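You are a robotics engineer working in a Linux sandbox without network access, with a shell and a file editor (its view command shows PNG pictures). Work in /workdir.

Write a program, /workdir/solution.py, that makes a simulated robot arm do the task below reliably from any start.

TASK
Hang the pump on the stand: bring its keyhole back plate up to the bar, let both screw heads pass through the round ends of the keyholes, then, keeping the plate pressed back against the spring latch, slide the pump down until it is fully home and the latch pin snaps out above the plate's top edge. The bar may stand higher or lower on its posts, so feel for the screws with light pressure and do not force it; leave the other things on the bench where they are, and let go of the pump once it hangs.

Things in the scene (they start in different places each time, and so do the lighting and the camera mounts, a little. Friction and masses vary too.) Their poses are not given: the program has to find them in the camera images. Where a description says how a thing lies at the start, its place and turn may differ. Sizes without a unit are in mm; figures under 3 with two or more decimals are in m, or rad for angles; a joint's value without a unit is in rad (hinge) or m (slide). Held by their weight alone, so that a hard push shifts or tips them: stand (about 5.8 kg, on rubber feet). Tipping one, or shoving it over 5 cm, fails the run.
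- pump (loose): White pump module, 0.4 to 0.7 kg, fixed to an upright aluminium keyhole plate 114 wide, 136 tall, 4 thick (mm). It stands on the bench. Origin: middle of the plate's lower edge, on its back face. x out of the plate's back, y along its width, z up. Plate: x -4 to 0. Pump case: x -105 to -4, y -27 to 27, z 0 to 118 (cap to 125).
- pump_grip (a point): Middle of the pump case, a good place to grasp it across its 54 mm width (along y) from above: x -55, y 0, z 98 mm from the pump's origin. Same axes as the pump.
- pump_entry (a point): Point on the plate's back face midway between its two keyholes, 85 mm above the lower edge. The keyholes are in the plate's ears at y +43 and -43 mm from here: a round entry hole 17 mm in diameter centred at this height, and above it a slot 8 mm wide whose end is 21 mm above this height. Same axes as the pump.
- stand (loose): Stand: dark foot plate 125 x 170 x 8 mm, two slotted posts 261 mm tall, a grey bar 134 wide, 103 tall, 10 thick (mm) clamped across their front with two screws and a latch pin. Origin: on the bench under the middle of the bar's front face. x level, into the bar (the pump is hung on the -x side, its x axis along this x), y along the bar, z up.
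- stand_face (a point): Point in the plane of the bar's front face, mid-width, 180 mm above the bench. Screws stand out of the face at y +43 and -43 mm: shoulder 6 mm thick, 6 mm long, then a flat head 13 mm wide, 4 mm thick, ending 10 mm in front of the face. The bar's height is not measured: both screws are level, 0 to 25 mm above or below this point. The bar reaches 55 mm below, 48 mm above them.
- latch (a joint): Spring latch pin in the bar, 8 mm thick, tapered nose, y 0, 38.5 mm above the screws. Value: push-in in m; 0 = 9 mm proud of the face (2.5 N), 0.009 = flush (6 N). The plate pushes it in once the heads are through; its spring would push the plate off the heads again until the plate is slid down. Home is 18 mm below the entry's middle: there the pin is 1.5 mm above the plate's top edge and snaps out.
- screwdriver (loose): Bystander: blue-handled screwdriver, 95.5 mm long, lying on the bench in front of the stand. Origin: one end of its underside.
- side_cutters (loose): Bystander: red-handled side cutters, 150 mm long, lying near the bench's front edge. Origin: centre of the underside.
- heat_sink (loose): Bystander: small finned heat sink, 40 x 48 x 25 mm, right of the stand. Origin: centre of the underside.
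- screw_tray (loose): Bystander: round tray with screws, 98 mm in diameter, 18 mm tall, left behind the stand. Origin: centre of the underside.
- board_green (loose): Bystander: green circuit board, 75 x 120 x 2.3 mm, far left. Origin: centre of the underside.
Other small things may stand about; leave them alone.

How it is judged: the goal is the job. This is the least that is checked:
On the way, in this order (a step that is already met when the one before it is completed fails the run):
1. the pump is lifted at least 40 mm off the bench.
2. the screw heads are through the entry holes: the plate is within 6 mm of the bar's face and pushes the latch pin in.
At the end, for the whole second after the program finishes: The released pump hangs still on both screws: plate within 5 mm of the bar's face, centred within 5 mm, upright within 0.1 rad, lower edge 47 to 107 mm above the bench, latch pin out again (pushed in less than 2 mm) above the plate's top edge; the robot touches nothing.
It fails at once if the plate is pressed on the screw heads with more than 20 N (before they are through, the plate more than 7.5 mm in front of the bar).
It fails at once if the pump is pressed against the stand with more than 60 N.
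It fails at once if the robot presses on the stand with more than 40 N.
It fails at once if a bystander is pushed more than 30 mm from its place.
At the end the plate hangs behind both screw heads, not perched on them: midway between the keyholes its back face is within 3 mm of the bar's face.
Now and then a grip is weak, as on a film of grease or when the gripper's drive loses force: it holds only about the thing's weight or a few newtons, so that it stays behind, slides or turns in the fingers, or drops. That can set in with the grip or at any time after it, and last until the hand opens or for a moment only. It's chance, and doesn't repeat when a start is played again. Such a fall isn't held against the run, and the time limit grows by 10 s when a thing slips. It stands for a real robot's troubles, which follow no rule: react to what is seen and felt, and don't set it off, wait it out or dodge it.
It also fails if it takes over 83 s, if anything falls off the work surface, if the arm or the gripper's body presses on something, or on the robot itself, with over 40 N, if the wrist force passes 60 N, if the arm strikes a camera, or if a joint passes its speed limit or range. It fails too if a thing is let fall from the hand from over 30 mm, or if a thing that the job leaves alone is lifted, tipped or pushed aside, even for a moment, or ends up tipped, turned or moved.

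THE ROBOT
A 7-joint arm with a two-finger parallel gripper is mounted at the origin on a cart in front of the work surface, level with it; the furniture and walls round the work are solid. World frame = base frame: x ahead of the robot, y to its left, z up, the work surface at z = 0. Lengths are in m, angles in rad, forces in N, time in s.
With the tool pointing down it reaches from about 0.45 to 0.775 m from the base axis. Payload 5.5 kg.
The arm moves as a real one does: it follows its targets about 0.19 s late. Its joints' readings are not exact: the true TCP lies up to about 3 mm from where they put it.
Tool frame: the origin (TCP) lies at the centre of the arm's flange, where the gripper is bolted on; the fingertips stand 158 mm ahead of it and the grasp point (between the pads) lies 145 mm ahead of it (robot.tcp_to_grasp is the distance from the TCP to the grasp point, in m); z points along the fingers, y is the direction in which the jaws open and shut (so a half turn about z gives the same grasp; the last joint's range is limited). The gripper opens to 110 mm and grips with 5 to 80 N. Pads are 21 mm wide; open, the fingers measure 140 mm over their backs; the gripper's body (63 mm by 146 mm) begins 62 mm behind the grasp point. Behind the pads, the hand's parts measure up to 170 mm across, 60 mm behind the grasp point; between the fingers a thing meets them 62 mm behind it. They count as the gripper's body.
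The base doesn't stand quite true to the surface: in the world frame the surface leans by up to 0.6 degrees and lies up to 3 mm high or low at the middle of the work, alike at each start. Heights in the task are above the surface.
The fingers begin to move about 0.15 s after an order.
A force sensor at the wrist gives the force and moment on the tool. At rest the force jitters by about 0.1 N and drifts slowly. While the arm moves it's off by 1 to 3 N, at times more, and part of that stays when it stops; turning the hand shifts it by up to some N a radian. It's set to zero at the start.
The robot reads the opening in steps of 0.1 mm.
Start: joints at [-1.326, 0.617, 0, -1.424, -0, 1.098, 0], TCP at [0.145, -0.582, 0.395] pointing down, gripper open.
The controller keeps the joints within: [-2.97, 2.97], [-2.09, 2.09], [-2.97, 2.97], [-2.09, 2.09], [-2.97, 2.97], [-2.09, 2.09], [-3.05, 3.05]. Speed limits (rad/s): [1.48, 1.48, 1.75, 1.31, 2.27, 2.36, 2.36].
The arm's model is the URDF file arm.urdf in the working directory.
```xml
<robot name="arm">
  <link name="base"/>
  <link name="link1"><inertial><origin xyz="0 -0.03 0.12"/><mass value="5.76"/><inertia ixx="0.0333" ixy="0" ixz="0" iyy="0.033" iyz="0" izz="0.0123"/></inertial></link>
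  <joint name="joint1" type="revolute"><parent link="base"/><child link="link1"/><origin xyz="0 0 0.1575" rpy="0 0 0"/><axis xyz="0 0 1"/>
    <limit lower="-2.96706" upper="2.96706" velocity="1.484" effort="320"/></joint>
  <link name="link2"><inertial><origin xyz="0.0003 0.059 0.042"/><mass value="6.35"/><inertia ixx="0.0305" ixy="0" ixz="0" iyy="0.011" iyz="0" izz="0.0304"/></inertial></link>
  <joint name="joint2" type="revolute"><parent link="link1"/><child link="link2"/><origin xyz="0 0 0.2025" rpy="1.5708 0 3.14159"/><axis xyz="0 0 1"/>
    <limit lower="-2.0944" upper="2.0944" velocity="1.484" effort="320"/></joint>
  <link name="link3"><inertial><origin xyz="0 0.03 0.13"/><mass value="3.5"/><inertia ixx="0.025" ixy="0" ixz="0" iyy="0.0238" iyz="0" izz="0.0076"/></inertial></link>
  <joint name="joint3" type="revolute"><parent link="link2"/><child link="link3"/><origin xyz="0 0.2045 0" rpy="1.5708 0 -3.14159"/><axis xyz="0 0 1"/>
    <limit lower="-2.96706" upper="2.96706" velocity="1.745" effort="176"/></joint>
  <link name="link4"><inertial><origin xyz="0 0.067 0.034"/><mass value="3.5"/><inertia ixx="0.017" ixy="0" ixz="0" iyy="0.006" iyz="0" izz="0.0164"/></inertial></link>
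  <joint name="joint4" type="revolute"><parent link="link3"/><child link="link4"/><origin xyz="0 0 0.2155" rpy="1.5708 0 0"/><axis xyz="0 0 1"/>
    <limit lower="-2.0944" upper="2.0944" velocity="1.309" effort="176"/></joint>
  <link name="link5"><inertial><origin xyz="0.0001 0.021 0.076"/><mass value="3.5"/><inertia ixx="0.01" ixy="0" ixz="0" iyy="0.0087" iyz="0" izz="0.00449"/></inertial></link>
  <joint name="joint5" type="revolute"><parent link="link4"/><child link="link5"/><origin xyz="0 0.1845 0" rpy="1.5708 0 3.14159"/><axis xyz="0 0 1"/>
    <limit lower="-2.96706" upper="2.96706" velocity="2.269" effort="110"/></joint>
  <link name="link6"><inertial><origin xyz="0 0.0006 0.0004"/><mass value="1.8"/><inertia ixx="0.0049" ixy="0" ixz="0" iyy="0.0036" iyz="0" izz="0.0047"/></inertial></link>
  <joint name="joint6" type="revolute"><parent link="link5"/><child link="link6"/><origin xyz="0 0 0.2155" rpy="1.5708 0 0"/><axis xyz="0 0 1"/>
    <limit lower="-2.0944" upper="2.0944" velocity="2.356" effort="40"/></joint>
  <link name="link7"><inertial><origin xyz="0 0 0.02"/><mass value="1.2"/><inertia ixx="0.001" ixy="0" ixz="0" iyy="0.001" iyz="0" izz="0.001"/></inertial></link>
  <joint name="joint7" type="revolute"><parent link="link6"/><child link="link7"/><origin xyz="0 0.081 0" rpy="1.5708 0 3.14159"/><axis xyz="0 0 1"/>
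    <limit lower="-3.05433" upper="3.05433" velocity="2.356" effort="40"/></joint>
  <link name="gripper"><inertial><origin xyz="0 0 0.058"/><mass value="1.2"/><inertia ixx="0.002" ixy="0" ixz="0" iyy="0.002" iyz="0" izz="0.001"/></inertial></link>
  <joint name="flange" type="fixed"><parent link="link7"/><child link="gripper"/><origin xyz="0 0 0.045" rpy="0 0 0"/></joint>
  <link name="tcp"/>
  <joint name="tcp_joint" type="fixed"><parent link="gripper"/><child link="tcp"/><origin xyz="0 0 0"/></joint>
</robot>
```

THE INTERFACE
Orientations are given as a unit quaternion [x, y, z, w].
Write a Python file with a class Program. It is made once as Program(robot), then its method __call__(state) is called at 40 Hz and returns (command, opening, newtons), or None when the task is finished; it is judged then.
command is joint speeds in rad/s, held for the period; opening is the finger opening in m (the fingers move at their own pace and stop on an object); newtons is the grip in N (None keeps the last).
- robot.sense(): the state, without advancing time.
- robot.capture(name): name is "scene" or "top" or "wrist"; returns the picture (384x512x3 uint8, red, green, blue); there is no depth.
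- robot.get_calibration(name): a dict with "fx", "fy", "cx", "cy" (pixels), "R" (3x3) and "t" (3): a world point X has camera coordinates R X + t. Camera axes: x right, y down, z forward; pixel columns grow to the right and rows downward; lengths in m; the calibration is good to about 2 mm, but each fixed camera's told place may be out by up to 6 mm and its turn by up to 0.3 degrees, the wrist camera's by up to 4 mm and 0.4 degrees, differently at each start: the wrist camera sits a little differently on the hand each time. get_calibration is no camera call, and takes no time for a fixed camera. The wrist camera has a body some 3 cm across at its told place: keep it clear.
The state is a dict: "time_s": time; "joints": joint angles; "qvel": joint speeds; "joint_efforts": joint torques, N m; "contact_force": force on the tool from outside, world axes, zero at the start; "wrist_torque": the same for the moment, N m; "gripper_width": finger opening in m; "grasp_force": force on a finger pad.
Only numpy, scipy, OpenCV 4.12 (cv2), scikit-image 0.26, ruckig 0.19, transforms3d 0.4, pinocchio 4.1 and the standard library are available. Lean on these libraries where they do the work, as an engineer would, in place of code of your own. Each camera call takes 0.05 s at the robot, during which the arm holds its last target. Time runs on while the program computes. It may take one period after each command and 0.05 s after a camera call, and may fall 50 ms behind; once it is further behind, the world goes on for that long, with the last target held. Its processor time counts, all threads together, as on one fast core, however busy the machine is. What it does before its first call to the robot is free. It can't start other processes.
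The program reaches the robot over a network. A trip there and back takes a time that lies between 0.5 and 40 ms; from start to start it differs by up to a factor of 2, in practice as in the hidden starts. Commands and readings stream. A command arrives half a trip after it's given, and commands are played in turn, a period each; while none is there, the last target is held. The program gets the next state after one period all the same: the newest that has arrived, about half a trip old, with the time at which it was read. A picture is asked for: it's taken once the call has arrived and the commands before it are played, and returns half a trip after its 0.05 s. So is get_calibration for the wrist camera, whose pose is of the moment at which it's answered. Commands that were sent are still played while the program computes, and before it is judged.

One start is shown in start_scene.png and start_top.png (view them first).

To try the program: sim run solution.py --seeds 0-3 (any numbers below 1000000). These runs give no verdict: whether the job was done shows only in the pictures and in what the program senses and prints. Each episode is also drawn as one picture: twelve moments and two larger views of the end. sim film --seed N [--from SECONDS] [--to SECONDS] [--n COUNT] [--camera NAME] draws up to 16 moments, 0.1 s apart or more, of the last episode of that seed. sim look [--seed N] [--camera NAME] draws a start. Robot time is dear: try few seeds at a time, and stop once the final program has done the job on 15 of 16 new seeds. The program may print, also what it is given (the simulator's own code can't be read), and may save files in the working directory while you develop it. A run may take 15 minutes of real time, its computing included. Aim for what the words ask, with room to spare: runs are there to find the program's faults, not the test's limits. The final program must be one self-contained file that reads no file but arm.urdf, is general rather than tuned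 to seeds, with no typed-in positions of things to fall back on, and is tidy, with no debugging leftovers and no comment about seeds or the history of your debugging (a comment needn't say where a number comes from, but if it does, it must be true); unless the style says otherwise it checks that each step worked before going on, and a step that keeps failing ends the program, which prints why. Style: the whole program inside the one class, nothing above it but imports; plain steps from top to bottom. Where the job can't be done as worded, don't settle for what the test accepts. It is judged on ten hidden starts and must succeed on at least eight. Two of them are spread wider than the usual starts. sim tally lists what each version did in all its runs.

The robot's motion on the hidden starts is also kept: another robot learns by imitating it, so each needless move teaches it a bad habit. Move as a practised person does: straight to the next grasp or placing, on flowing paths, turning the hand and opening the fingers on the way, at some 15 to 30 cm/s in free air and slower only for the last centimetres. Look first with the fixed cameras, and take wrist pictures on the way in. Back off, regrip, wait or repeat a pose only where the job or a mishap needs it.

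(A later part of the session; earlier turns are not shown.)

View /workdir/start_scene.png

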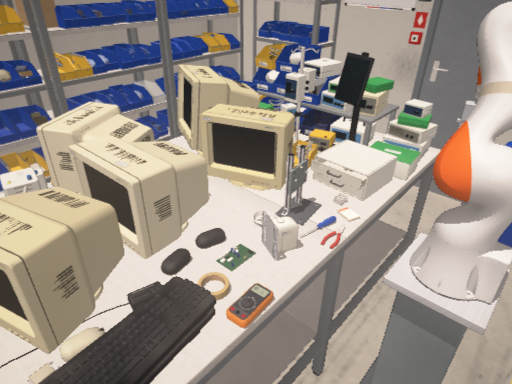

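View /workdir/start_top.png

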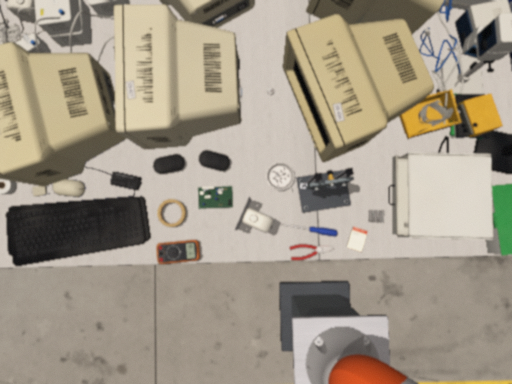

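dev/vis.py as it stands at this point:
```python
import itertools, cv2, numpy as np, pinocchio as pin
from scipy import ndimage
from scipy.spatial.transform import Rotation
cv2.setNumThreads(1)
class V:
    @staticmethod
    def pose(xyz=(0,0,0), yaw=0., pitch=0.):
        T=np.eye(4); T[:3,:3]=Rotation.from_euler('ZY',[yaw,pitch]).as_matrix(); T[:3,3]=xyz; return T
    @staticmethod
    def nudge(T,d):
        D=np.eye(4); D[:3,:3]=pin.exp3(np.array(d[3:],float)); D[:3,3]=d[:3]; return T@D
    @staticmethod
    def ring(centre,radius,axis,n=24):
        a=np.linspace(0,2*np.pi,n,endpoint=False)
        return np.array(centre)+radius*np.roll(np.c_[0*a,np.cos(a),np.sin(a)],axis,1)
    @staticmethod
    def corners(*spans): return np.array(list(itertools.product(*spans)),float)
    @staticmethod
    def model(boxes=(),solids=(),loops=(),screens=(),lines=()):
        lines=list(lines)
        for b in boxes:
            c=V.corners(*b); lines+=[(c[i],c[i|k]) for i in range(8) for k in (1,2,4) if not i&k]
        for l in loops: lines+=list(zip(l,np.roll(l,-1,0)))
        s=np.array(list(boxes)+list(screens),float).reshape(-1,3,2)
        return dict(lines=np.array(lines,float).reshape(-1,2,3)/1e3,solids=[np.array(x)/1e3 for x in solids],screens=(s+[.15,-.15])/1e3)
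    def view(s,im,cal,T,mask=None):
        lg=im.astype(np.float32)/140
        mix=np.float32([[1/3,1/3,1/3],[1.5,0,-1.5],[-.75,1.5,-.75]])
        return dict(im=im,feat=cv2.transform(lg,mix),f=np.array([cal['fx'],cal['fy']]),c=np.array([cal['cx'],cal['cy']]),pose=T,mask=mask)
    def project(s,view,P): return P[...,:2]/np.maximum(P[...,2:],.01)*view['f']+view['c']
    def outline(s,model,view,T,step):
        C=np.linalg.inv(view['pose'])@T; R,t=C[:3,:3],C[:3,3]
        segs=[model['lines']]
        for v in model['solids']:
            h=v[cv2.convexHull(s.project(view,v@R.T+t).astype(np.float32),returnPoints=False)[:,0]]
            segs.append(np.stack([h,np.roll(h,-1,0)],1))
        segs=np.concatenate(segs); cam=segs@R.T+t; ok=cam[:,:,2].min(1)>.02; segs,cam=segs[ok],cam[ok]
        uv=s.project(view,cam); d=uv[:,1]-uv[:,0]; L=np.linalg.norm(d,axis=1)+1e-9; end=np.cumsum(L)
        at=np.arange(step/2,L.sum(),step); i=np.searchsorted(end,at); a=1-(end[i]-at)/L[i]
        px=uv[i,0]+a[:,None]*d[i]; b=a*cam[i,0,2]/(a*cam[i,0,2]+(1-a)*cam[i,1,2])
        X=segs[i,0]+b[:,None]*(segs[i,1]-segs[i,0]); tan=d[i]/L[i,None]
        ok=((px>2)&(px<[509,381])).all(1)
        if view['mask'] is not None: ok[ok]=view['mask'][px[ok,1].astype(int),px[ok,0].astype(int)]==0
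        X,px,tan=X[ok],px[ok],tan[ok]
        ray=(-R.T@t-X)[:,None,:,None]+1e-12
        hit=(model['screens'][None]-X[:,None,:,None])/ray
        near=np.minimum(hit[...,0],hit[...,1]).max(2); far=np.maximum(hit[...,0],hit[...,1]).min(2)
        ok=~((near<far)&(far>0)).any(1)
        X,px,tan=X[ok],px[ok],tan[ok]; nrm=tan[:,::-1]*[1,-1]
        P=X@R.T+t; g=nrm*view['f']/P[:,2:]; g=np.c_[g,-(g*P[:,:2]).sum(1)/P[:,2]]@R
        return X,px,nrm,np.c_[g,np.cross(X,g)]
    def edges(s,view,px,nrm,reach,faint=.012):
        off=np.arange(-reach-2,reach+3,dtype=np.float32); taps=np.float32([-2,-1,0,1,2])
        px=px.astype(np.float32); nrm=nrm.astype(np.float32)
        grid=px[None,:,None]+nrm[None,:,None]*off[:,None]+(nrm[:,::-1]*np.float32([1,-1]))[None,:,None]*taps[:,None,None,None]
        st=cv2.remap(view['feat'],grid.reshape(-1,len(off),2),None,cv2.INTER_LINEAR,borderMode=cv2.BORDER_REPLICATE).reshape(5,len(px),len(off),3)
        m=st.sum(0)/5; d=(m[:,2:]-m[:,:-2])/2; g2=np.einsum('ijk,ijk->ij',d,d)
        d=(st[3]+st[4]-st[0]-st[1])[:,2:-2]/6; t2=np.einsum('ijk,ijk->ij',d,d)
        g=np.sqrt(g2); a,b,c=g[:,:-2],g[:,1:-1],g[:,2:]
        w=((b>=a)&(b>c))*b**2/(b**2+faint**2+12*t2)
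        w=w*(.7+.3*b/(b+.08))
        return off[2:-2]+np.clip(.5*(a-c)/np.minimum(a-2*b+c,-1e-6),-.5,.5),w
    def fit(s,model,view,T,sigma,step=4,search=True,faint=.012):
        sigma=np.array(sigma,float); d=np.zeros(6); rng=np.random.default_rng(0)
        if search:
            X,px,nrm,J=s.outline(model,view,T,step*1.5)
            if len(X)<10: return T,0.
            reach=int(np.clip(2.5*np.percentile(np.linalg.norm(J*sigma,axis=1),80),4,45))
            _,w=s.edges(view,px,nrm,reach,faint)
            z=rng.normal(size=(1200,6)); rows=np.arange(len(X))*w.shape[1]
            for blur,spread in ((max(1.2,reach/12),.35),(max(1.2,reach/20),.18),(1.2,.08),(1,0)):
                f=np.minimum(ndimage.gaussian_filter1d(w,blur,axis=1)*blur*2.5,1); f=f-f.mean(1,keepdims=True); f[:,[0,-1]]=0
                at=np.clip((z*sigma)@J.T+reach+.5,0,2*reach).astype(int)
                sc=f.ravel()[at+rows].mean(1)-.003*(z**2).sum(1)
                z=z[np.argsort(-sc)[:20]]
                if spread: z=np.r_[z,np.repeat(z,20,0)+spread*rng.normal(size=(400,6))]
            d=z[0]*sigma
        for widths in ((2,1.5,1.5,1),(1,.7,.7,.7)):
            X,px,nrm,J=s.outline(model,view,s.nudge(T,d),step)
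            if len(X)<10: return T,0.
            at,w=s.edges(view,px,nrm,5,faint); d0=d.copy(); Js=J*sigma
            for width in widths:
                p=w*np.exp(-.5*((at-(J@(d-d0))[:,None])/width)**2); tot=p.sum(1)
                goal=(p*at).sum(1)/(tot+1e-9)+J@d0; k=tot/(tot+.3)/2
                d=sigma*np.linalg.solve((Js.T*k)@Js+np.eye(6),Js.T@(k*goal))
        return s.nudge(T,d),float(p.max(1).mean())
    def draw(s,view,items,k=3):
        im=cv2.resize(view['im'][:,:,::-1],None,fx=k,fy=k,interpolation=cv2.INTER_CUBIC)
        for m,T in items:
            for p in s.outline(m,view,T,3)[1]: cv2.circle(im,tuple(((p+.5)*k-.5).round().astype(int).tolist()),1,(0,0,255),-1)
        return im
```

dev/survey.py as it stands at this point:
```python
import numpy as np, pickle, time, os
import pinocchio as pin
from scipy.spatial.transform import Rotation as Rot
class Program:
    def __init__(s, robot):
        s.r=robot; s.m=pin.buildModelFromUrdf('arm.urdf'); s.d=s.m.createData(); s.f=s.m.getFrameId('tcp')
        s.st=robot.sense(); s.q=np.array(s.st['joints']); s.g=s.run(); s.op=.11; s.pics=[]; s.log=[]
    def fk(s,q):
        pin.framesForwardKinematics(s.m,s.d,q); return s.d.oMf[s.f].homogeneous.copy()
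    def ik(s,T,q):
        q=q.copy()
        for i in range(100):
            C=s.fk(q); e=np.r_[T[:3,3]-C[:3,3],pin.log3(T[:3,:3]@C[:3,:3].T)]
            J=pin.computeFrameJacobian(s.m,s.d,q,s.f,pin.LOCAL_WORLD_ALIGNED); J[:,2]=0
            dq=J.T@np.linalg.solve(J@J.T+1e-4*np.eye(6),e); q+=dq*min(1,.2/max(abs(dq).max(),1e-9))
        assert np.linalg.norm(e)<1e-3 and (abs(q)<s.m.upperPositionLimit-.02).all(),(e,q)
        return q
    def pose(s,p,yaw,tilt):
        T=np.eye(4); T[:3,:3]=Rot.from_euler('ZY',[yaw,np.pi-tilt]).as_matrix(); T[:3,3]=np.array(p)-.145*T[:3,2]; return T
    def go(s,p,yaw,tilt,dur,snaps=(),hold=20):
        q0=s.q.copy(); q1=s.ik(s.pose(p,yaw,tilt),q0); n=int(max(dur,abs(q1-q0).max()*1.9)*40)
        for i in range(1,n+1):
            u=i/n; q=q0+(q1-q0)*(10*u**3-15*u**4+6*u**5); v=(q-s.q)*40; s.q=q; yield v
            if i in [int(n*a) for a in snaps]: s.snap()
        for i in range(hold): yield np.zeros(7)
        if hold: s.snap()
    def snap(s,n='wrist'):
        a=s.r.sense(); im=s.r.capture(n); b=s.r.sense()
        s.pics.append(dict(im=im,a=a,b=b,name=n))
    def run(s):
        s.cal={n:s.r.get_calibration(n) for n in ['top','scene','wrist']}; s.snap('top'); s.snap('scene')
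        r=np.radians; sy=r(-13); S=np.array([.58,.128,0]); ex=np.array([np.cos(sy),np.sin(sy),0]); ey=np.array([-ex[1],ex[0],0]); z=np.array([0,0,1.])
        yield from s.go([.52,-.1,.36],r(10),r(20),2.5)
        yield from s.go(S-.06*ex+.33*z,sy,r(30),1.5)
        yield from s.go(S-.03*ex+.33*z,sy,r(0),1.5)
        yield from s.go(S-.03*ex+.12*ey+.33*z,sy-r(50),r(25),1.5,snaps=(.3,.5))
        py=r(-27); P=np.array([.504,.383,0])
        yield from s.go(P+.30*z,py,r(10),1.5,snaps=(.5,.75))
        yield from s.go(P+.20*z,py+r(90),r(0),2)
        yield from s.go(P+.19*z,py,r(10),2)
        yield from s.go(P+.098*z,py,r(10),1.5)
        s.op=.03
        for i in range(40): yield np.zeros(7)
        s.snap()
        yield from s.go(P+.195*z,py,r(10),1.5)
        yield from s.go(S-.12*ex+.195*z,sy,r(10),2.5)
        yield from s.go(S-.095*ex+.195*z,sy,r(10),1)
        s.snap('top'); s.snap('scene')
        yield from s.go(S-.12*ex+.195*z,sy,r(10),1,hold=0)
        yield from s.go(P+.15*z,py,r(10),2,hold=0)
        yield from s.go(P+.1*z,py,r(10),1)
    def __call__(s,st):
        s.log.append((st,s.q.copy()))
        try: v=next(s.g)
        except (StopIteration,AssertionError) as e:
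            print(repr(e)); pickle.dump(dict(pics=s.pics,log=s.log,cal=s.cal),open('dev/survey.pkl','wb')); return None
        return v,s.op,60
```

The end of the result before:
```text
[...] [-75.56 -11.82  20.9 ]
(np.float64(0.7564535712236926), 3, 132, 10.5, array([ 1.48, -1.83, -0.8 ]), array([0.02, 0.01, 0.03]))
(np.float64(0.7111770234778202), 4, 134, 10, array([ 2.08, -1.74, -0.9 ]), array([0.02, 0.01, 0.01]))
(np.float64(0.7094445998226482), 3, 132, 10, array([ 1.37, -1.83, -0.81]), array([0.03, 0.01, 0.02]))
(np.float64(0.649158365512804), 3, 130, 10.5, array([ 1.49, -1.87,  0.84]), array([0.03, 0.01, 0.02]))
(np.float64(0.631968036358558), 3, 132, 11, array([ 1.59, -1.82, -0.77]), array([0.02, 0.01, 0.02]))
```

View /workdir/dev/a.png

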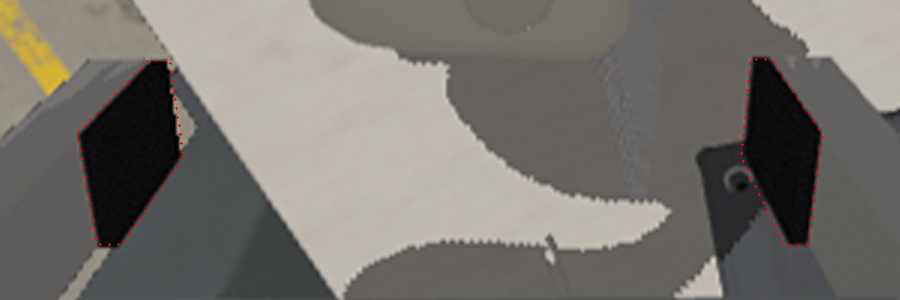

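```bash
cd /workdir; cat > solution.py <<'E'
import itertools

import cv2
import numpy as np
import pinocchio as pin
from scipy import ndimage
from scipy.spatial.transform import Rotation


class Program:
    """Hangs the pump on the stand's two screws.

    The job is the generator run(), which yields one joint-speed command per period.
    Poses are 4x4 matrices in m. The hand frame lies at the grasp point, with z up the
    fingers and x towards the wrist camera. The bar frame has the stand's axes and lies
    on the bar's face, midway between the screws.
    """

    DT = 0.025
    SPEED = 0.28                    # m/s in free air
    TURN_RADIUS = 0.19              # m of path that one radian of turn counts for
    GRIP_FORCE = 60.0
    GRIP_POINT = (-0.048, 0.0, 0.095)
    GRIP_TILT = np.radians(-7)      # leans the hand back, so its camera sees plate and screws
    ENTRY_HEIGHT = 0.085            # keyhole entries above the plate's lower edge
    HOME_DROP = 0.018               # from the entries' middle to home
    STANDOFF = 0.014                # plate to bar where the slow approach begins
    PICTURE_AGE = 0.047             # s from a picture to the state read after it

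    class Failed(Exception):
        """A step keeps failing: the program ends."""

    class Slipped(Exception):
        """The pump has moved in the fingers, or left them."""

    def __init__(self, robot):
        cv2.setNumThreads(1)
        self.arm = pin.buildModelFromUrdf("arm.urdf")
        self.arm_data = self.arm.createData()
        self.tcp = self.arm.getFrameId("tcp")
        self.build_shapes()
        self.robot = robot
        self.tcp_to_hand = self.pose((0, 0, robot.tcp_to_grasp), pitch=np.pi)
        self.state = robot.sense()
        self.history = [self.state]
        self.joints = np.array(self.state["joints"])        # the joints' target
        self.aim = self.coordinates(self.hand(), self.joints[0])  # the hand's target
        self.opening = 0.11
        self.held = None            # the pump's pose in the hand frame while it is gripped
        self.steps = self.run()

    def __call__(self, state):
        self.note(state)
        try:
            return next(self.steps), self.opening, self.GRIP_FORCE
        except StopIteration:
            print("Done: the pump hangs on both screws and is latched.")
        except self.Failed as reason:
            print(f"Stopped: {reason}.")
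        return None

    # ------------------------------------------------------------------ the job

    def run(self):
        self.survey()
        for _ in range(4):
            try:
                yield from self.pick()
                yield from self.carry()
                yield from self.insert()
                yield from self.slide_home()
                break
            except self.Slipped as reason:
                print(f"Recovering: {reason}.")
                yield from self.recover()
        else:
            raise self.Failed("the pump keeps slipping")
        yield from self.release()

    def survey(self):
        """Finds the pump, the stand and the bar's height with the fixed cameras."""
        top, scene = self.look("top"), self.look("scene")
        self.pump = self.locate("pump", top, scene)
        stand = self.locate("stand", top, scene)
        seen, _ = self.fit("stand", scene, stand, (8, 8, 5, 0, 0, 1))
        bar, _ = self.fit("bar", scene, seen @ self.pose((0, 0, 0.18)), (1, 1, 15, 0, 0, 0))
        height = np.clip((np.linalg.inv(seen) @ bar)[2, 3], 0.155, 0.205)
        self.bar = stand @ self.pose((0, 0, height))
        self.calibrate_wrist_camera()
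        self.first_pick = True

    def pick(self):
        """Comes down on the pump from above, aiming with the wrist camera, and grips it."""
        grip = self.pose(self.GRIP_POINT, pitch=self.GRIP_TILT)
        start = self.aim
        goal = self.coordinates(self.pump @ grip, np.arctan2(self.pump[1, 3], self.pump[0, 3]))
        above = [self.raised(goal, rise) for rise in (0.30, 0.20, 0.12)]
        if self.first_pick:         # swing in over the stand
            middle = (start + goal) / 2
            middle[:3] = *(0.66 * middle[:2] / np.linalg.norm(middle[:2])), 0.40
            path = self.plan([middle, *above, goal], ease=0.35)
        else:
            path = self.plan([self.raised(goal, max(start[2] - goal[2], 0.1))] * 2 + [goal], ease=0.35)
        coarse = self.pump
        for left, spread in ((0.11, (8, 8, 2, 0, 0, 3)), (0.05, (3, 3, 2, 0, 0, 1.5))):
            yield from self.follow(path, left)
            self.pump, score = self.fit("pump", self.look("wrist"), self.pump, spread)
            self.retarget(path, self.pump @ grip)
        if score < 0.3:
            raise self.Failed("the wrist camera does not find the pump where it should stand")
        if self.first_pick:         # the top camera's error is alike for pump and stand
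            self.bar[:2, 3] += self.pump[:2, 3] - coarse[:2, 3]
            self.first_pick = False
        self.opening = 0.085
        yield from self.follow(path)
        yield from self.settle(0.004)

        self.opening = 0.03
        yield from self.wait(1.0, lambda: self.state["grasp_force"] > 0.5 * self.GRIP_FORCE)
        self.held = np.linalg.inv(self.hand()) @ self.pump
        self.check_grip()
        view = self.look("wrist")
        self.held = self.see_held(view, (1.5, 1.5, 2, 0.4, 0.4, 1))
        self.pump = view["hand"] @ self.held

    def carry(self):
        """Lifts the pump and brings its entry holes before the screws, aiming on the way in."""
        goal = self.coordinates(self.hand_at((-self.STANDOFF, 0, 0)), 0.0)
        start = self.aim
        lifted = self.raised(start, goal[2] - start[2])
        along, across = self.bar[:3, 0], self.bar[:3, 1]
        side = np.sign(across @ (start - goal)[:3])
        corner, front = goal.copy(), goal.copy()
        corner[:3] += -0.06 * along + 0.10 * side * across
        front[:3] += -0.07 * along
        near = (front + goal) / 2
        path = self.plan([lifted, lifted, corner, front, near, goal], ease=0.6, end_speed=0.008)

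        yield from self.follow(path, path["length"][-1] - 0.11)
        self.check_held(self.look("wrist"))
        bars, helds = [], []
        for left, spread in ((0.032, (4, 4, 4, 0.4, 0.4, 1.5)),
                             (0.019, (2, 2, 2, 0.4, 0.4, 0.7)),
                             (0.010, (1, 1, 1, 0.4, 0.4, 0.4))):
            yield from self.follow(path, left)
            view = self.look("wrist")
            helds.append(self.check_held(view))
            self.bar, score = self.fit("bar", view, self.bar, spread)
            bars.append(self.bar)
            self.held, self.bar = self.median(helds), self.median(bars[-2:])
            self.retarget(path, self.hand_at((-self.STANDOFF, 0, 0)))
        if score < 0.3:
            raise self.Failed("the wrist camera does not find the bar")
        yield from self.follow(path)
        self.tare = np.mean([state["contact_force"] for state in self.history[-8:]], axis=0)

    def insert(self):
        """Feels the heads through the entry holes and presses the plate to the bar."""
        self.spot = np.array([-self.STANDOFF, 0.0, 0.0])
        tries = [(0, 0), (0, 1), (0, -1), (1, 0), (-1, 0), (0, 2), (0, -2),
                 (1, 1), (1, -1), (-1, -1), (-1, 1), (0, 3), (0, -3)]
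        for offset in 0.0022 * np.array(tries):
            yield from self.glide((self.spot[0], *offset), 0.015)
            if not (yield from self.feel(0, -0.0065, 0.005, 5.0)):
                break
            yield from self.glide((-0.012, *offset), 0.015)
            self.check_held(self.look("wrist"))
        else:
            raise self.Failed("the screw heads do not pass through the keyholes")
        if not (yield from self.feel(0, -0.0012, 0.012, 8.0)):
            yield from self.feel(0, 0.002, 0.003, 8.0)
        self.check_held(self.look("wrist"))
        if self.entry()[0] < -0.0025:
            raise self.Failed("the plate does not come to lie on the bar")

    def slide_home(self):
        """Slides the pump down, still pressed back, until the screws carry it."""
        entered = self.spot[2]
        if not (yield from self.feel(2, entered - self.HOME_DROP + 0.003, 0.015, 9.0)):
            yield from self.feel(2, entered - self.HOME_DROP - 0.004, 0.004, 9.0)
        view = self.look("wrist")
        self.check_held(view)
        if self.entry()[2] > entered - self.HOME_DROP + 0.003:
            raise self.Failed("the pump jams before it is home")

    def release(self):
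        """Lets go, draws the hand away and checks that the pump stays latched."""
        self.held = None
        self.opening = 0.085
        yield from self.wait(1.0, lambda: self.state["gripper_width"] > 0.065)
        away = self.coordinates(self.pose_of(self.aim) @ self.pose((0, 0, 0.06)), self.aim[3])
        yield from self.follow(self.plan([away], ease=0.15))
        yield from self.settle(0.003)
        self.look("wrist")

    def recover(self):
        self.look("wrist")
        raise self.Failed("slip")
        yield

    # ------------------------------------------------------------------ the pump in the hand

    def check_grip(self):
        if self.held is not None and not 0.048 < self.state["gripper_width"] < 0.060:
            raise self.Slipped("the pump is not between the pads")

    def see_held(self, view, spread):
        pump, score = self.fit("pump", view, view["hand"] @ self.held, spread)
        if score < 0.3:
            raise self.Slipped("the pump is not seen where it was gripped")
        return np.linalg.inv(view["hand"]) @ pump

    def check_held(self, view):
        """Measures the pump's pose in the hand, and checks that it has not slipped."""
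        held = self.see_held(view, (2, 1, 2, 0.4, 0.8, 0.7))
        change = pin.log6(np.linalg.inv(self.held) @ held)
        if np.linalg.norm(change.linear) > 0.004 or np.linalg.norm(change.angular) > 0.035:
            raise self.Slipped("the pump has moved in the fingers")
        return held

    def hand_at(self, spot):
        """The hand pose that holds the plate parallel to the bar, its entry point at spot."""
        return self.bar @ self.pose(np.subtract(spot, (0, 0, self.ENTRY_HEIGHT))) @ np.linalg.inv(self.held)

    def entry(self):
        """Where the plate's entry point is now, in the bar frame."""
        return (np.linalg.inv(self.bar) @ self.hand() @ self.held @ (0, 0, self.ENTRY_HEIGHT, 1))[:3]

    def contact(self):
        """The stand's force on the pump, in the bar frame."""
        return self.bar[:3, :3].T @ (self.state["contact_force"] - self.tare)

    def glide(self, spot, speed):
        start = self.spot
        count = int(np.linalg.norm(spot - start) / (speed * self.DT))
        for share in np.linspace(0, 1, count + 1)[1:]:
            self.spot = start + share * (spot - start)
            yield self.drive(self.coordinates(self.hand_at(self.spot), self.aim[3]))

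    def feel(self, axis, end, speed, limit):
        """Moves the plate along a bar axis, yielding sideways. True if a force stopped it."""
        direction = np.sign(end - self.spot[axis])
        while (end - self.spot[axis]) * direction > 0:
            force = self.contact()
            if -direction * force[axis] > limit:
                self.spot[axis] = self.entry()[axis]      # takes back what the arm lags by
                yield self.drive(self.coordinates(self.hand_at(self.spot), self.aim[3]))
                return True
            self.spot[axis] += direction * speed * self.DT
            self.spot[1] += 0.0003 * self.DT * (force[1] - np.clip(force[1], -1, 1))
            if axis == 2:
                self.spot[0] += 0.0001 * self.DT * np.clip(force[0] + 7.5, -10, 2)
            yield self.drive(self.coordinates(self.hand_at(self.spot), self.aim[3]))
        return False

    # ------------------------------------------------------------------ arm motion

    def note(self, state):
        self.state = state
        if state["time_s"] > self.history[-1]["time_s"]:
            self.history = self.history[-40:] + [state]

    def hand(self, joints=None):
        joints = np.asarray(self.state["joints"] if joints is None else joints)
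        pin.framesForwardKinematics(self.arm, self.arm_data, joints)
        return self.arm_data.oMf[self.tcp].homogeneous @ self.tcp_to_hand

    def drive(self, aim):
        """The joint speeds that take the hand's target to aim (x, y, z, yaw, pitch, roll)."""
        self.check_grip()
        self.aim = aim
        goal = self.pose_of(aim) @ np.linalg.inv(self.tcp_to_hand)
        limit = self.arm.upperPositionLimit - 0.025
        joints = self.joints.copy()
        # The elbow stays upright, unless swinging it keeps the last joint off its stop.
        wish = np.zeros(7)
        wish[2] = -2 * self.DT * joints[2]
        wish[6] = -20 * self.DT * (joints[6] - np.clip(joints[6], -2.7, 2.7))
        for _ in range(3):
            now = self.hand(joints) @ np.linalg.inv(self.tcp_to_hand)
            error = np.r_[goal[:3, 3] - now[:3, 3], pin.log3(goal[:3, :3] @ now[:3, :3].T)]
            jacobian = pin.computeFrameJacobian(self.arm, self.arm_data, joints, self.tcp,
                                                pin.LOCAL_WORLD_ALIGNED)
            change = wish + np.linalg.pinv(jacobian, 1e-3) @ (error - jacobian @ wish)
            joints = np.clip(joints + change, -limit, limit)
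            wish = np.zeros(7)
        speeds = (joints - self.joints) / self.DT
        speeds /= max(1.0, np.max(np.abs(speeds) / (0.85 * self.arm.velocityLimit)))
        self.joints = self.joints + speeds * self.DT
        return speeds

    def plan(self, points, ease, end_speed=0.02):
        """A Bezier path from the present target; it slows with the time constant ease."""
        curve = np.array([self.aim, *points])[:, None]
        share = np.linspace(0, 1, 300)[:, None]
        while len(curve) > 1:
            curve = (1 - share) * curve[:-1] + share * curve[1:]
        steps = np.diff(curve[0], axis=0) * np.repeat([1, self.TURN_RADIUS], 3)
        length = np.r_[0, np.cumsum(np.linalg.norm(steps, axis=1) + 1e-9)]
        return dict(points=curve[0], length=length, done=0.0, speed=0.0, ease=ease,
                    end_speed=end_speed, shift=np.zeros(6), wanted_shift=np.zeros(6))

    def retarget(self, path, goal):
        """Bends the rest of the path towards a newly measured goal."""
        end = path["points"][-1]
        path["wanted_shift"] = self.coordinates(goal, end[3]) - end

    def follow(self, path, left=0.0):
        """Moves along the path until only the length left remains."""
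        total = path["length"][-1]
        while path["done"] < total - left:
            rest = total - path["done"]
            path["speed"] = min(path["speed"] + 0.7 * self.DT, self.SPEED,
                                path["end_speed"] + rest / path["ease"])
            step = min(path["speed"] * self.DT, rest)
            path["done"] = total if step == rest else path["done"] + step
            path["shift"] += max(0.15, step / rest) * (path["wanted_shift"] - path["shift"])
            point = [np.interp(path["done"], path["length"], column) for column in path["points"].T]
            yield self.drive(point + path["shift"])

    def wait(self, seconds, ready):
        end = self.state["time_s"] + seconds
        while not ready() and self.state["time_s"] < end:
            yield self.drive(self.aim)

    def settle(self, tolerance):
        yield from self.wait(1.0, lambda: np.linalg.norm(self.hand()[:3, 3] - self.aim[:3]) < tolerance)

    # ------------------------------------------------------------------ poses

    @staticmethod
    def pose(position, yaw=0.0, pitch=0.0, roll=0.0):
        return pin.SE3(pin.rpy.rpyToMatrix(roll, pitch, yaw), np.array(position, float)).homogeneous

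    def pose_of(self, coordinates):
        return self.pose(coordinates[:3], *coordinates[3:])

    @staticmethod
    def coordinates(pose, near_yaw):
        """x, y, z, yaw, pitch and roll, with the yaw within half a turn of near_yaw."""
        roll, pitch, yaw = pin.rpy.matrixToRpy(pose[:3, :3])
        return np.r_[pose[:3, 3], near_yaw + (yaw - near_yaw + np.pi) % (2 * np.pi) - np.pi, pitch, roll]

    @staticmethod
    def raised(coordinates, rise):
        return coordinates + (0, 0, rise, 0, 0, 0)

    @staticmethod
    def median(poses):
        twists = [pin.log6(np.linalg.inv(poses[0]) @ pose).vector for pose in poses]
        return poses[0] @ pin.exp6(np.median(twists, axis=0)).homogeneous

    # ------------------------------------------------------------------ shapes

    def build_shapes(self):
        """Edge models in mm: from the task's sizes, with details measured in wrist pictures."""
        def corners(*spans):
            return np.array(list(itertools.product(*spans)), float)

        def ring(centre, radius, axis, count=20):
            angle = np.linspace(0, 2 * np.pi, count, endpoint=False)
            return centre + radius * np.roll(np.c_[0 * angle, np.cos(angle), np.sin(angle)], axis, 1)

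        def rounded(core, radius):
            ball = np.concatenate([ring(np.array([0, np.sin(tilt), 0]), np.cos(tilt), 1, 16)
                                   for tilt in np.radians([-89, -60, -30, 0, 30, 60, 89])])
            points = (np.array(core)[:, None] + radius * ball).reshape(-1, 3)
            return points[ConvexHull(points).vertices]

        def turned(y, z, profile):
            return np.concatenate([ring(np.array([x, y, z]), radius, 0) for x, radius in profile])

        def loop(points):
            return list(zip(points, np.roll(points, -1, 0)))

        def box_edges(*spans):
            points = corners(*spans)
            return [(points[i], points[i | bit]) for i in range(8) for bit in (1, 2, 4) if not i & bit]

        def shape(lines=(), solids=(), screens=(), centre=(0, 0, 0)):
            """Lines are fixed edges, convex solids give silhouettes, screens (boxes) hide edges."""
            return dict(lines=np.reshape(lines, (-1, 2, 3)) / 1000,
                        solids=[solid / 1000 for solid in solids],
                        screens=(np.reshape(screens, (-1, 3, 2)) + (0.15, -0.15)) / 1000,
                        centre=np.array(centre) / 1000)

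        quarter = np.linspace(0, np.pi / 2, 5)
        profile = [(-92, 12), (-16, 12), (-17, 106), (-16, 104),
                   *zip(-71 - 21 * np.cos(quarter), 85 + 21 * np.sin(quarter))]
        case = rounded([(x, y, z) for x, z in profile for y in (-14.3, 14.3)], 12)
        plate = np.concatenate([ring(point, 4, 0) for point in corners((-4, 0), (-53, 53), (4, 132))])
        pump = shape(loop(ring(np.array([-40, 0, 123]), 13.1, 2)), [case, plate],
                     [[(-3.5, -0.5), (-53, 53), (2, 134)], [(-98, -8), (-23, 23), (5, 92)],
                      [(-75, -8), (-21, 21), (5, 112)]], centre=(-25, 0, 110))

        heads = [turned(y, 0, [(-10, 5.3), (-9, 6.4), (-7, 6.4), (-6, 5.3)]) for y in (-43, 43)]
        shoulders = [turned(y, 0, [(-8, 3), (0, 3)]) for y in (-43, 43)]
        latch = turned(0, 38.5, [(-9, 1.2), (-5, 4), (0, 4)])
        slab = rounded(corners((2.3, 7.7), (-64.7, 64.7), (-52.7, 46.2)), 2.3)
        marks = loop(ring(np.array([-0.1, 0, 38.5]), 8, 0))
        for point in corners((-0.1,), (-45, 45), (-40.4, 32.1)):
            marks += loop(ring(point, 4.9, 0))
        bar = shape(marks, [*heads, *shoulders, latch, slab],
                    [[(0.3, 9), (-64, 64), (-52, 46)], [(-7, 0), (-2.8, 2.8), (35.7, 41.3)],
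                     *([(-10, -6), (y - 4.4, y + 4.4), (-4.4, 4.4)] for y in (-43, 43))])

        parts = [[(-70, 55), (-85, 85), (0, 8)], [(10, 30), (35, 55), (8, 261)],
                 [(10, 30), (-55, -35), (8, 261)]]
        stand = shape([edge for part in parts for edge in box_edges(*part)], [],
                      [*parts, [(0, 10), (-67, 67), (125, 228)]])
        pads = shape(solids=[corners((-10.5, 10.5), (55 * side, 58 * side), (-13, 13)) for side in (-1, 1)])
        self.shapes = dict(pump=pump, bar=bar, stand=stand, pads=pads, latch=shape(solids=[latch]))

        # For the first search: an outline seen from above, its height, and the turns to try.
        foot = loop(np.array([(-70, -85), (55, -85), (55, 85), (-70, 85)]))
        pump_top = [((-98, -26), (-8, -26)), ((-98, 26), (-8, 26)), ((-104, -18), (-104, 18)),
                    ((-5, -57), (-5, 57)), ((1, -57), (1, 57))]
        self.plans = dict(pump=(np.array(pump_top) / 1000, 0.105, np.radians(np.arange(0, 360, 6))),
                          stand=(np.array(foot) / 1000, 0.008, np.radians(np.arange(-75, 76, 3))))

    # ------------------------------------------------------------------ vision

    def look(self, name):
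        """Takes a picture; returns it with its camera's model and pose."""
        picture = self.robot.capture(name)
        self.note(self.robot.sense())
        # Brightness and two colour differences: colour still shows edges that lie in shadow.
        mix = np.float32([[1 / 3, 1 / 3, 1 / 3], [1.5, 0, -1.5], [-0.75, 1.5, -0.75]]) / 140
        view = dict(picture=picture, features=cv2.transform(picture.astype(np.float32), mix))
        if name != "wrist":
            return dict(view, **self.camera(name), rows=381)
        times = [state["time_s"] for state in self.history]
        joints = np.array([state["joints"] for state in self.history])
        hand = self.hand([np.interp(times[-1] - self.PICTURE_AGE, times, angle) for angle in joints.T])
        view.update(self.wrist, hand=hand, rows=302)        # the gripper's body fills the rows below
        return dict(view, pose=hand @ self.wrist["pose"])

    def camera(self, name):
        told = self.robot.get_calibration(name)
        pose = pin.SE3(np.array(told["R"]), np.array(told["t"])).inverse().homogeneous
        return dict(pose=pose, focal=np.array([told["fx"], told["fy"]]),
                    centre=np.array([told["cx"], told["cy"]]))

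    def calibrate_wrist_camera(self):
        """Corrects the camera's told place on the hand by where it sees the open pads."""
        self.wrist = self.camera("wrist")
        self.wrist["pose"] = np.linalg.inv(self.hand()) @ self.wrist["pose"]
        view = dict(self.look("wrist"), pose=self.wrist["pose"])
        pads, score = self.fit("pads", view, np.eye(4), (2.5, 2.5, 2.5, 0, 0, 0))
        if score > 0.45:
            self.wrist["pose"] = np.linalg.inv(pads) @ self.wrist["pose"]

    @staticmethod
    def project(view, points):
        return points[..., :2] / np.maximum(points[..., 2:], 0.01) * view["focal"] + view["centre"]

    def locate(self, name, top, scene):
        """The upright pose on the bench that best explains both fixed cameras' pictures."""
        found = []
        for guess in self.guesses(name, top):
            pose, from_top = self.fit(name, top, guess, (4, 4, 0, 0, 0, 3))
            _, from_side = self.fit(name, scene, pose, (6, 6, 4, 0, 0, 2))
            found.append((from_top + from_side, pose))
        score, pose = max(found, key=lambda item: item[0])
        self.found = found
        if score < 0.5:
            raise self.Failed(f"no upright {name} is in sight")
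        return pose

    def guesses(self, name, view, count=10, cell=0.0035):
        """Poses within reach where the thing's outline from above matches the edge directions."""
        lines, height, yaws = self.plans[name]
        x, y = np.meshgrid(np.arange(0.25, 0.92, cell), np.arange(-0.6, 0.75, cell))
        to_camera = np.linalg.inv(view["pose"])
        points = np.dstack([x, y, np.full_like(x, height)]) @ to_camera[:3, :3].T + to_camera[:3, 3]
        flat = cv2.remap(view["features"], self.project(view, points).astype(np.float32), None, cv2.INTER_CUBIC)
        along_x, along_y = (cv2.Sobel(flat, -1, dx, 1 - dx, scale=1 / 8) for dx in (1, 0))
        strength = (along_x ** 2 + along_y ** 2).sum(2) + 0.025 ** 2
        doubled = [(along_x ** 2 - along_y ** 2).sum(2) / strength, 2 * (along_x * along_y).sum(2) / strength]
        half = int(np.linalg.norm(lines, axis=2).max() / cell) + 2
        scores = np.zeros((len(yaws), *x.shape), np.float32)
        for score, yaw in zip(scores, yaws):
            kernels = np.zeros((2, 2 * half + 1, 2 * half + 1), np.float32)
            for start, end in lines @ self.pose((0, 0, 0), yaw)[:2, :2].T / cell + half:
                angle = 2 * np.arctan2(*(end - start)[::-1])
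                for kernel, value in zip(kernels, (-np.cos(angle), -np.sin(angle))):
                    cv2.line(kernel, np.rint(start).astype(int), np.rint(end).astype(int), float(value))
            score += sum(cv2.filter2D(field, -1, kernel) for field, kernel in zip(doubled, kernels))
            score *= max(abs(np.cos(yaw)), abs(np.sin(yaw))) ** -1      # slanting lines have fewer cells
        scores *= (np.abs(np.hypot(x, y) - 0.62) < 0.24) & (x > 0.33)
        poses = []
        for _ in range(count):
            turn, row, column = np.unravel_index(scores.argmax(), scores.shape)
            poses.append(self.pose((x[row, column], y[row, column], 0), yaws[turn]))
            alike = np.cos(yaws - yaws[turn]) > 0.9
            scores[alike, max(row - 5, 0):row + 6, max(column - 5, 0):column + 6] = 0
        return poses

    def outline(self, shape, view, pose, count):
        """Points along the shape's visible edges: pixels, normals, and shift per change of pose."""
        to_camera = np.linalg.inv(view["pose"]) @ pose
        turn, offset = to_camera[:3, :3], to_camera[:3, 3]
        lines = [shape["lines"]]
        for solid in shape["solids"]:
            pixels = self.project(view, solid @ turn.T + offset).astype(np.float32)
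            hull = solid[cv2.convexHull(pixels, returnPoints=False)[:, 0]]
            lines.append(np.stack([hull, np.roll(hull, -1, 0)], 1))
        lines = np.concatenate(lines)
        seen = lines @ turn.T + offset
        ends, depths = self.project(view, seen), np.maximum(seen[..., 2], 0.01)
        runs = ends[:, 1] - ends[:, 0]
        lengths = np.linalg.norm(runs, axis=1) + 1e-9
        spacing = np.clip(lengths.sum() / count, 2, 8)
        marks = np.arange(spacing / 2, lengths.sum(), spacing)
        line = np.searchsorted(np.cumsum(lengths), marks)
        share = 1 - (np.cumsum(lengths)[line] - marks) / lengths[line]
        pixels = ends[line, 0] + share[:, None] * runs[line]
        inside = ((pixels > 2) & (pixels < (509, view["rows"]))).all(1)
        line, share, pixels = line[inside], share[inside], pixels[inside]
        share = share * depths[line, 0] / (share * depths[line, 0] + (1 - share) * depths[line, 1])
        points = lines[line, 0] + share[:, None] * (lines[line, 1] - lines[line, 0])

        rays = -turn.T @ offset - points + 1e-12
        cuts = (shape["screens"] - points[:, None, :, None]) / rays[:, None, :, None]
        enter = np.minimum(cuts[..., 0], cuts[..., 1]).max(2)
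        leave = np.maximum(cuts[..., 0], cuts[..., 1]).min(2)
        visible = ~((enter < leave) & (leave > 0)).any(1)
        line, points, pixels = line[visible], points[visible], pixels[visible]

        normals = runs[line, ::-1] * (1, -1) / lengths[line, None]
        seen = points @ turn.T + offset
        slope = normals * view["focal"] / seen[:, 2:]
        slope = np.c_[slope, -(slope * seen[:, :2]).sum(1) / seen[:, 2]] @ turn
        return pixels, normals, np.c_[slope, np.cross(points - shape["centre"], slope)]

    @staticmethod
    def edges(view, pixels, normals, reach):
        """Edges met along each normal: their offsets in pixels, and weights from 0 to 1."""
        offsets = np.arange(-reach - 2, reach + 3, dtype=np.float32)
        rays = (pixels[:, None] + normals[:, None] * offsets[:, None]).astype(np.float32)
        aside = (1.5 * normals[:, None, ::-1] * (1, -1)).astype(np.float32)
        left, middle, right = (cv2.remap(view["features"], rays + side * aside, None, cv2.INTER_LINEAR,
                                         borderMode=cv2.BORDER_REPLICATE) for side in (-1, 0, 1))
        total = left + middle + right
        across, along = (total[:, 2:] - total[:, :-2]) / 6, (right - left)[:, 2:-2] / 3
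        slope = np.sqrt(np.einsum("ijk,ijk->ij", across, across))
        before, here, after = slope[:, :-2], slope[:, 1:-1], slope[:, 2:]
        weights = here ** 2 / (here ** 2 + 0.012 ** 2 + 12 * np.einsum("ijk,ijk->ij", along, along))
        weights *= ((here >= before) & (here > after)) * (0.7 + 0.3 * here / (here + 0.08))
        peak = 0.5 * (before - after) / np.minimum(before - 2 * here + after, -1e-6)
        return offsets[2:-2] + np.clip(peak, -0.5, 0.5), weights

    def fit(self, name, view, guess, spread):
        """Fits a shape to a picture's edges; returns its pose and the share of edge that is met.

        spread is the guess's uncertainty along (mm) and about (degrees) the shape's axes.
        """
        shape = self.shapes[name]
        spread = np.r_[np.divide(spread[:3], 1000), np.radians(spread[3:])]

        def moved(change):
            turn = pin.exp3(spread[3:] * change[3:])
            shift = spread[:3] * change[:3] + shape["centre"] - turn @ shape["centre"]
            return guess @ pin.SE3(turn, shift).homogeneous

        # A random search that narrows round its best draws finds the right edges ...
        pixels, normals, slopes = self.outline(shape, view, guess, 220)
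        if len(pixels) < 10:
            return guess, 0.0
        slopes = (slopes * spread).astype(np.float32)
        reach = int(np.clip(2.5 * np.percentile(np.linalg.norm(slopes, axis=1), 80), 4, 40))
        _, weights = self.edges(view, pixels, normals, reach)
        rows = np.arange(len(pixels), dtype=np.int32) * weights.shape[1]
        random = np.random.default_rng(0)
        draws = random.standard_normal((800, 6), np.float32)
        for blur, scatter in ((reach / 12, 0.4), (reach / 20, 0.2), (reach / 30, 0.1), (0, 0)):
            blur = max(blur, 1.1)
            field = np.minimum(2.5 * blur * ndimage.gaussian_filter1d(weights, blur), 1)
            field -= field.mean(1, keepdims=True)
            field[:, [0, -1]] = 0
            columns = np.clip(draws @ slopes.T + (reach + 0.5), 0, 2 * reach).astype(np.int32)
            merit = field.take(columns + rows).mean(1) - 0.003 * (draws ** 2).sum(1)
            best = draws[np.argsort(-merit)[:16]]
            draws = np.r_[best, best.repeat(16, 0) + scatter * random.standard_normal((256, 6), np.float32)]
        change = best[0].astype(float)

        # ... and reweighted least squares settles on them.
        for widths in ((2.5, 2, 1.5, 1), (1, 0.7, 0.7, 0.7)):
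            pixels, normals, slopes = self.outline(shape, view, moved(change), 500)
            if len(pixels) < 10:
                return guess, 0.0
            slopes = slopes * spread
            offsets, weights = self.edges(view, pixels, normals, 5)
            offsets = offsets + (slopes @ change)[:, None]
            for width in widths:
                match = weights * np.exp(-0.5 * ((offsets - (slopes @ change)[:, None]) / width) ** 2)
                total = match.sum(1)
                weighted = slopes.T * total / (total + 0.3) / 2
                wanted = (match * offsets).sum(1) / (total + 1e-9)
                change = np.linalg.solve(weighted @ slopes + np.eye(6), weighted @ wanted)
        return moved(change), match.max(1).mean()
E
sed -i 's/^from scipy.spatial.transform import Rotation/from scipy.spatial import ConvexHull/' solution.py
mkdir -p dev/looks; time (for s in $(seq 0 59); do for c in top scene; do f=$(sim look --seed $s --camera $c | sed 's/picture: //'); mv $f dev/looks/${c}_$s.png; done; done); sim tally
```

```text
version 1, dev/probe0.py: 2 runs, on seeds 0-1; peak wrist force 0 N, highest fall 0 mm, largest shift of a thing to be left alone 0 mm
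version 2, dev/survey.py: 1 runs, on seeds 0; peak wrist force 6 N, highest fall 0 mm, largest shift of a thing to be left alone 0 mm
The program as it stands hasn't run.

real	10m27.712s
user	0m7.701s
sys	0m3.846s
```

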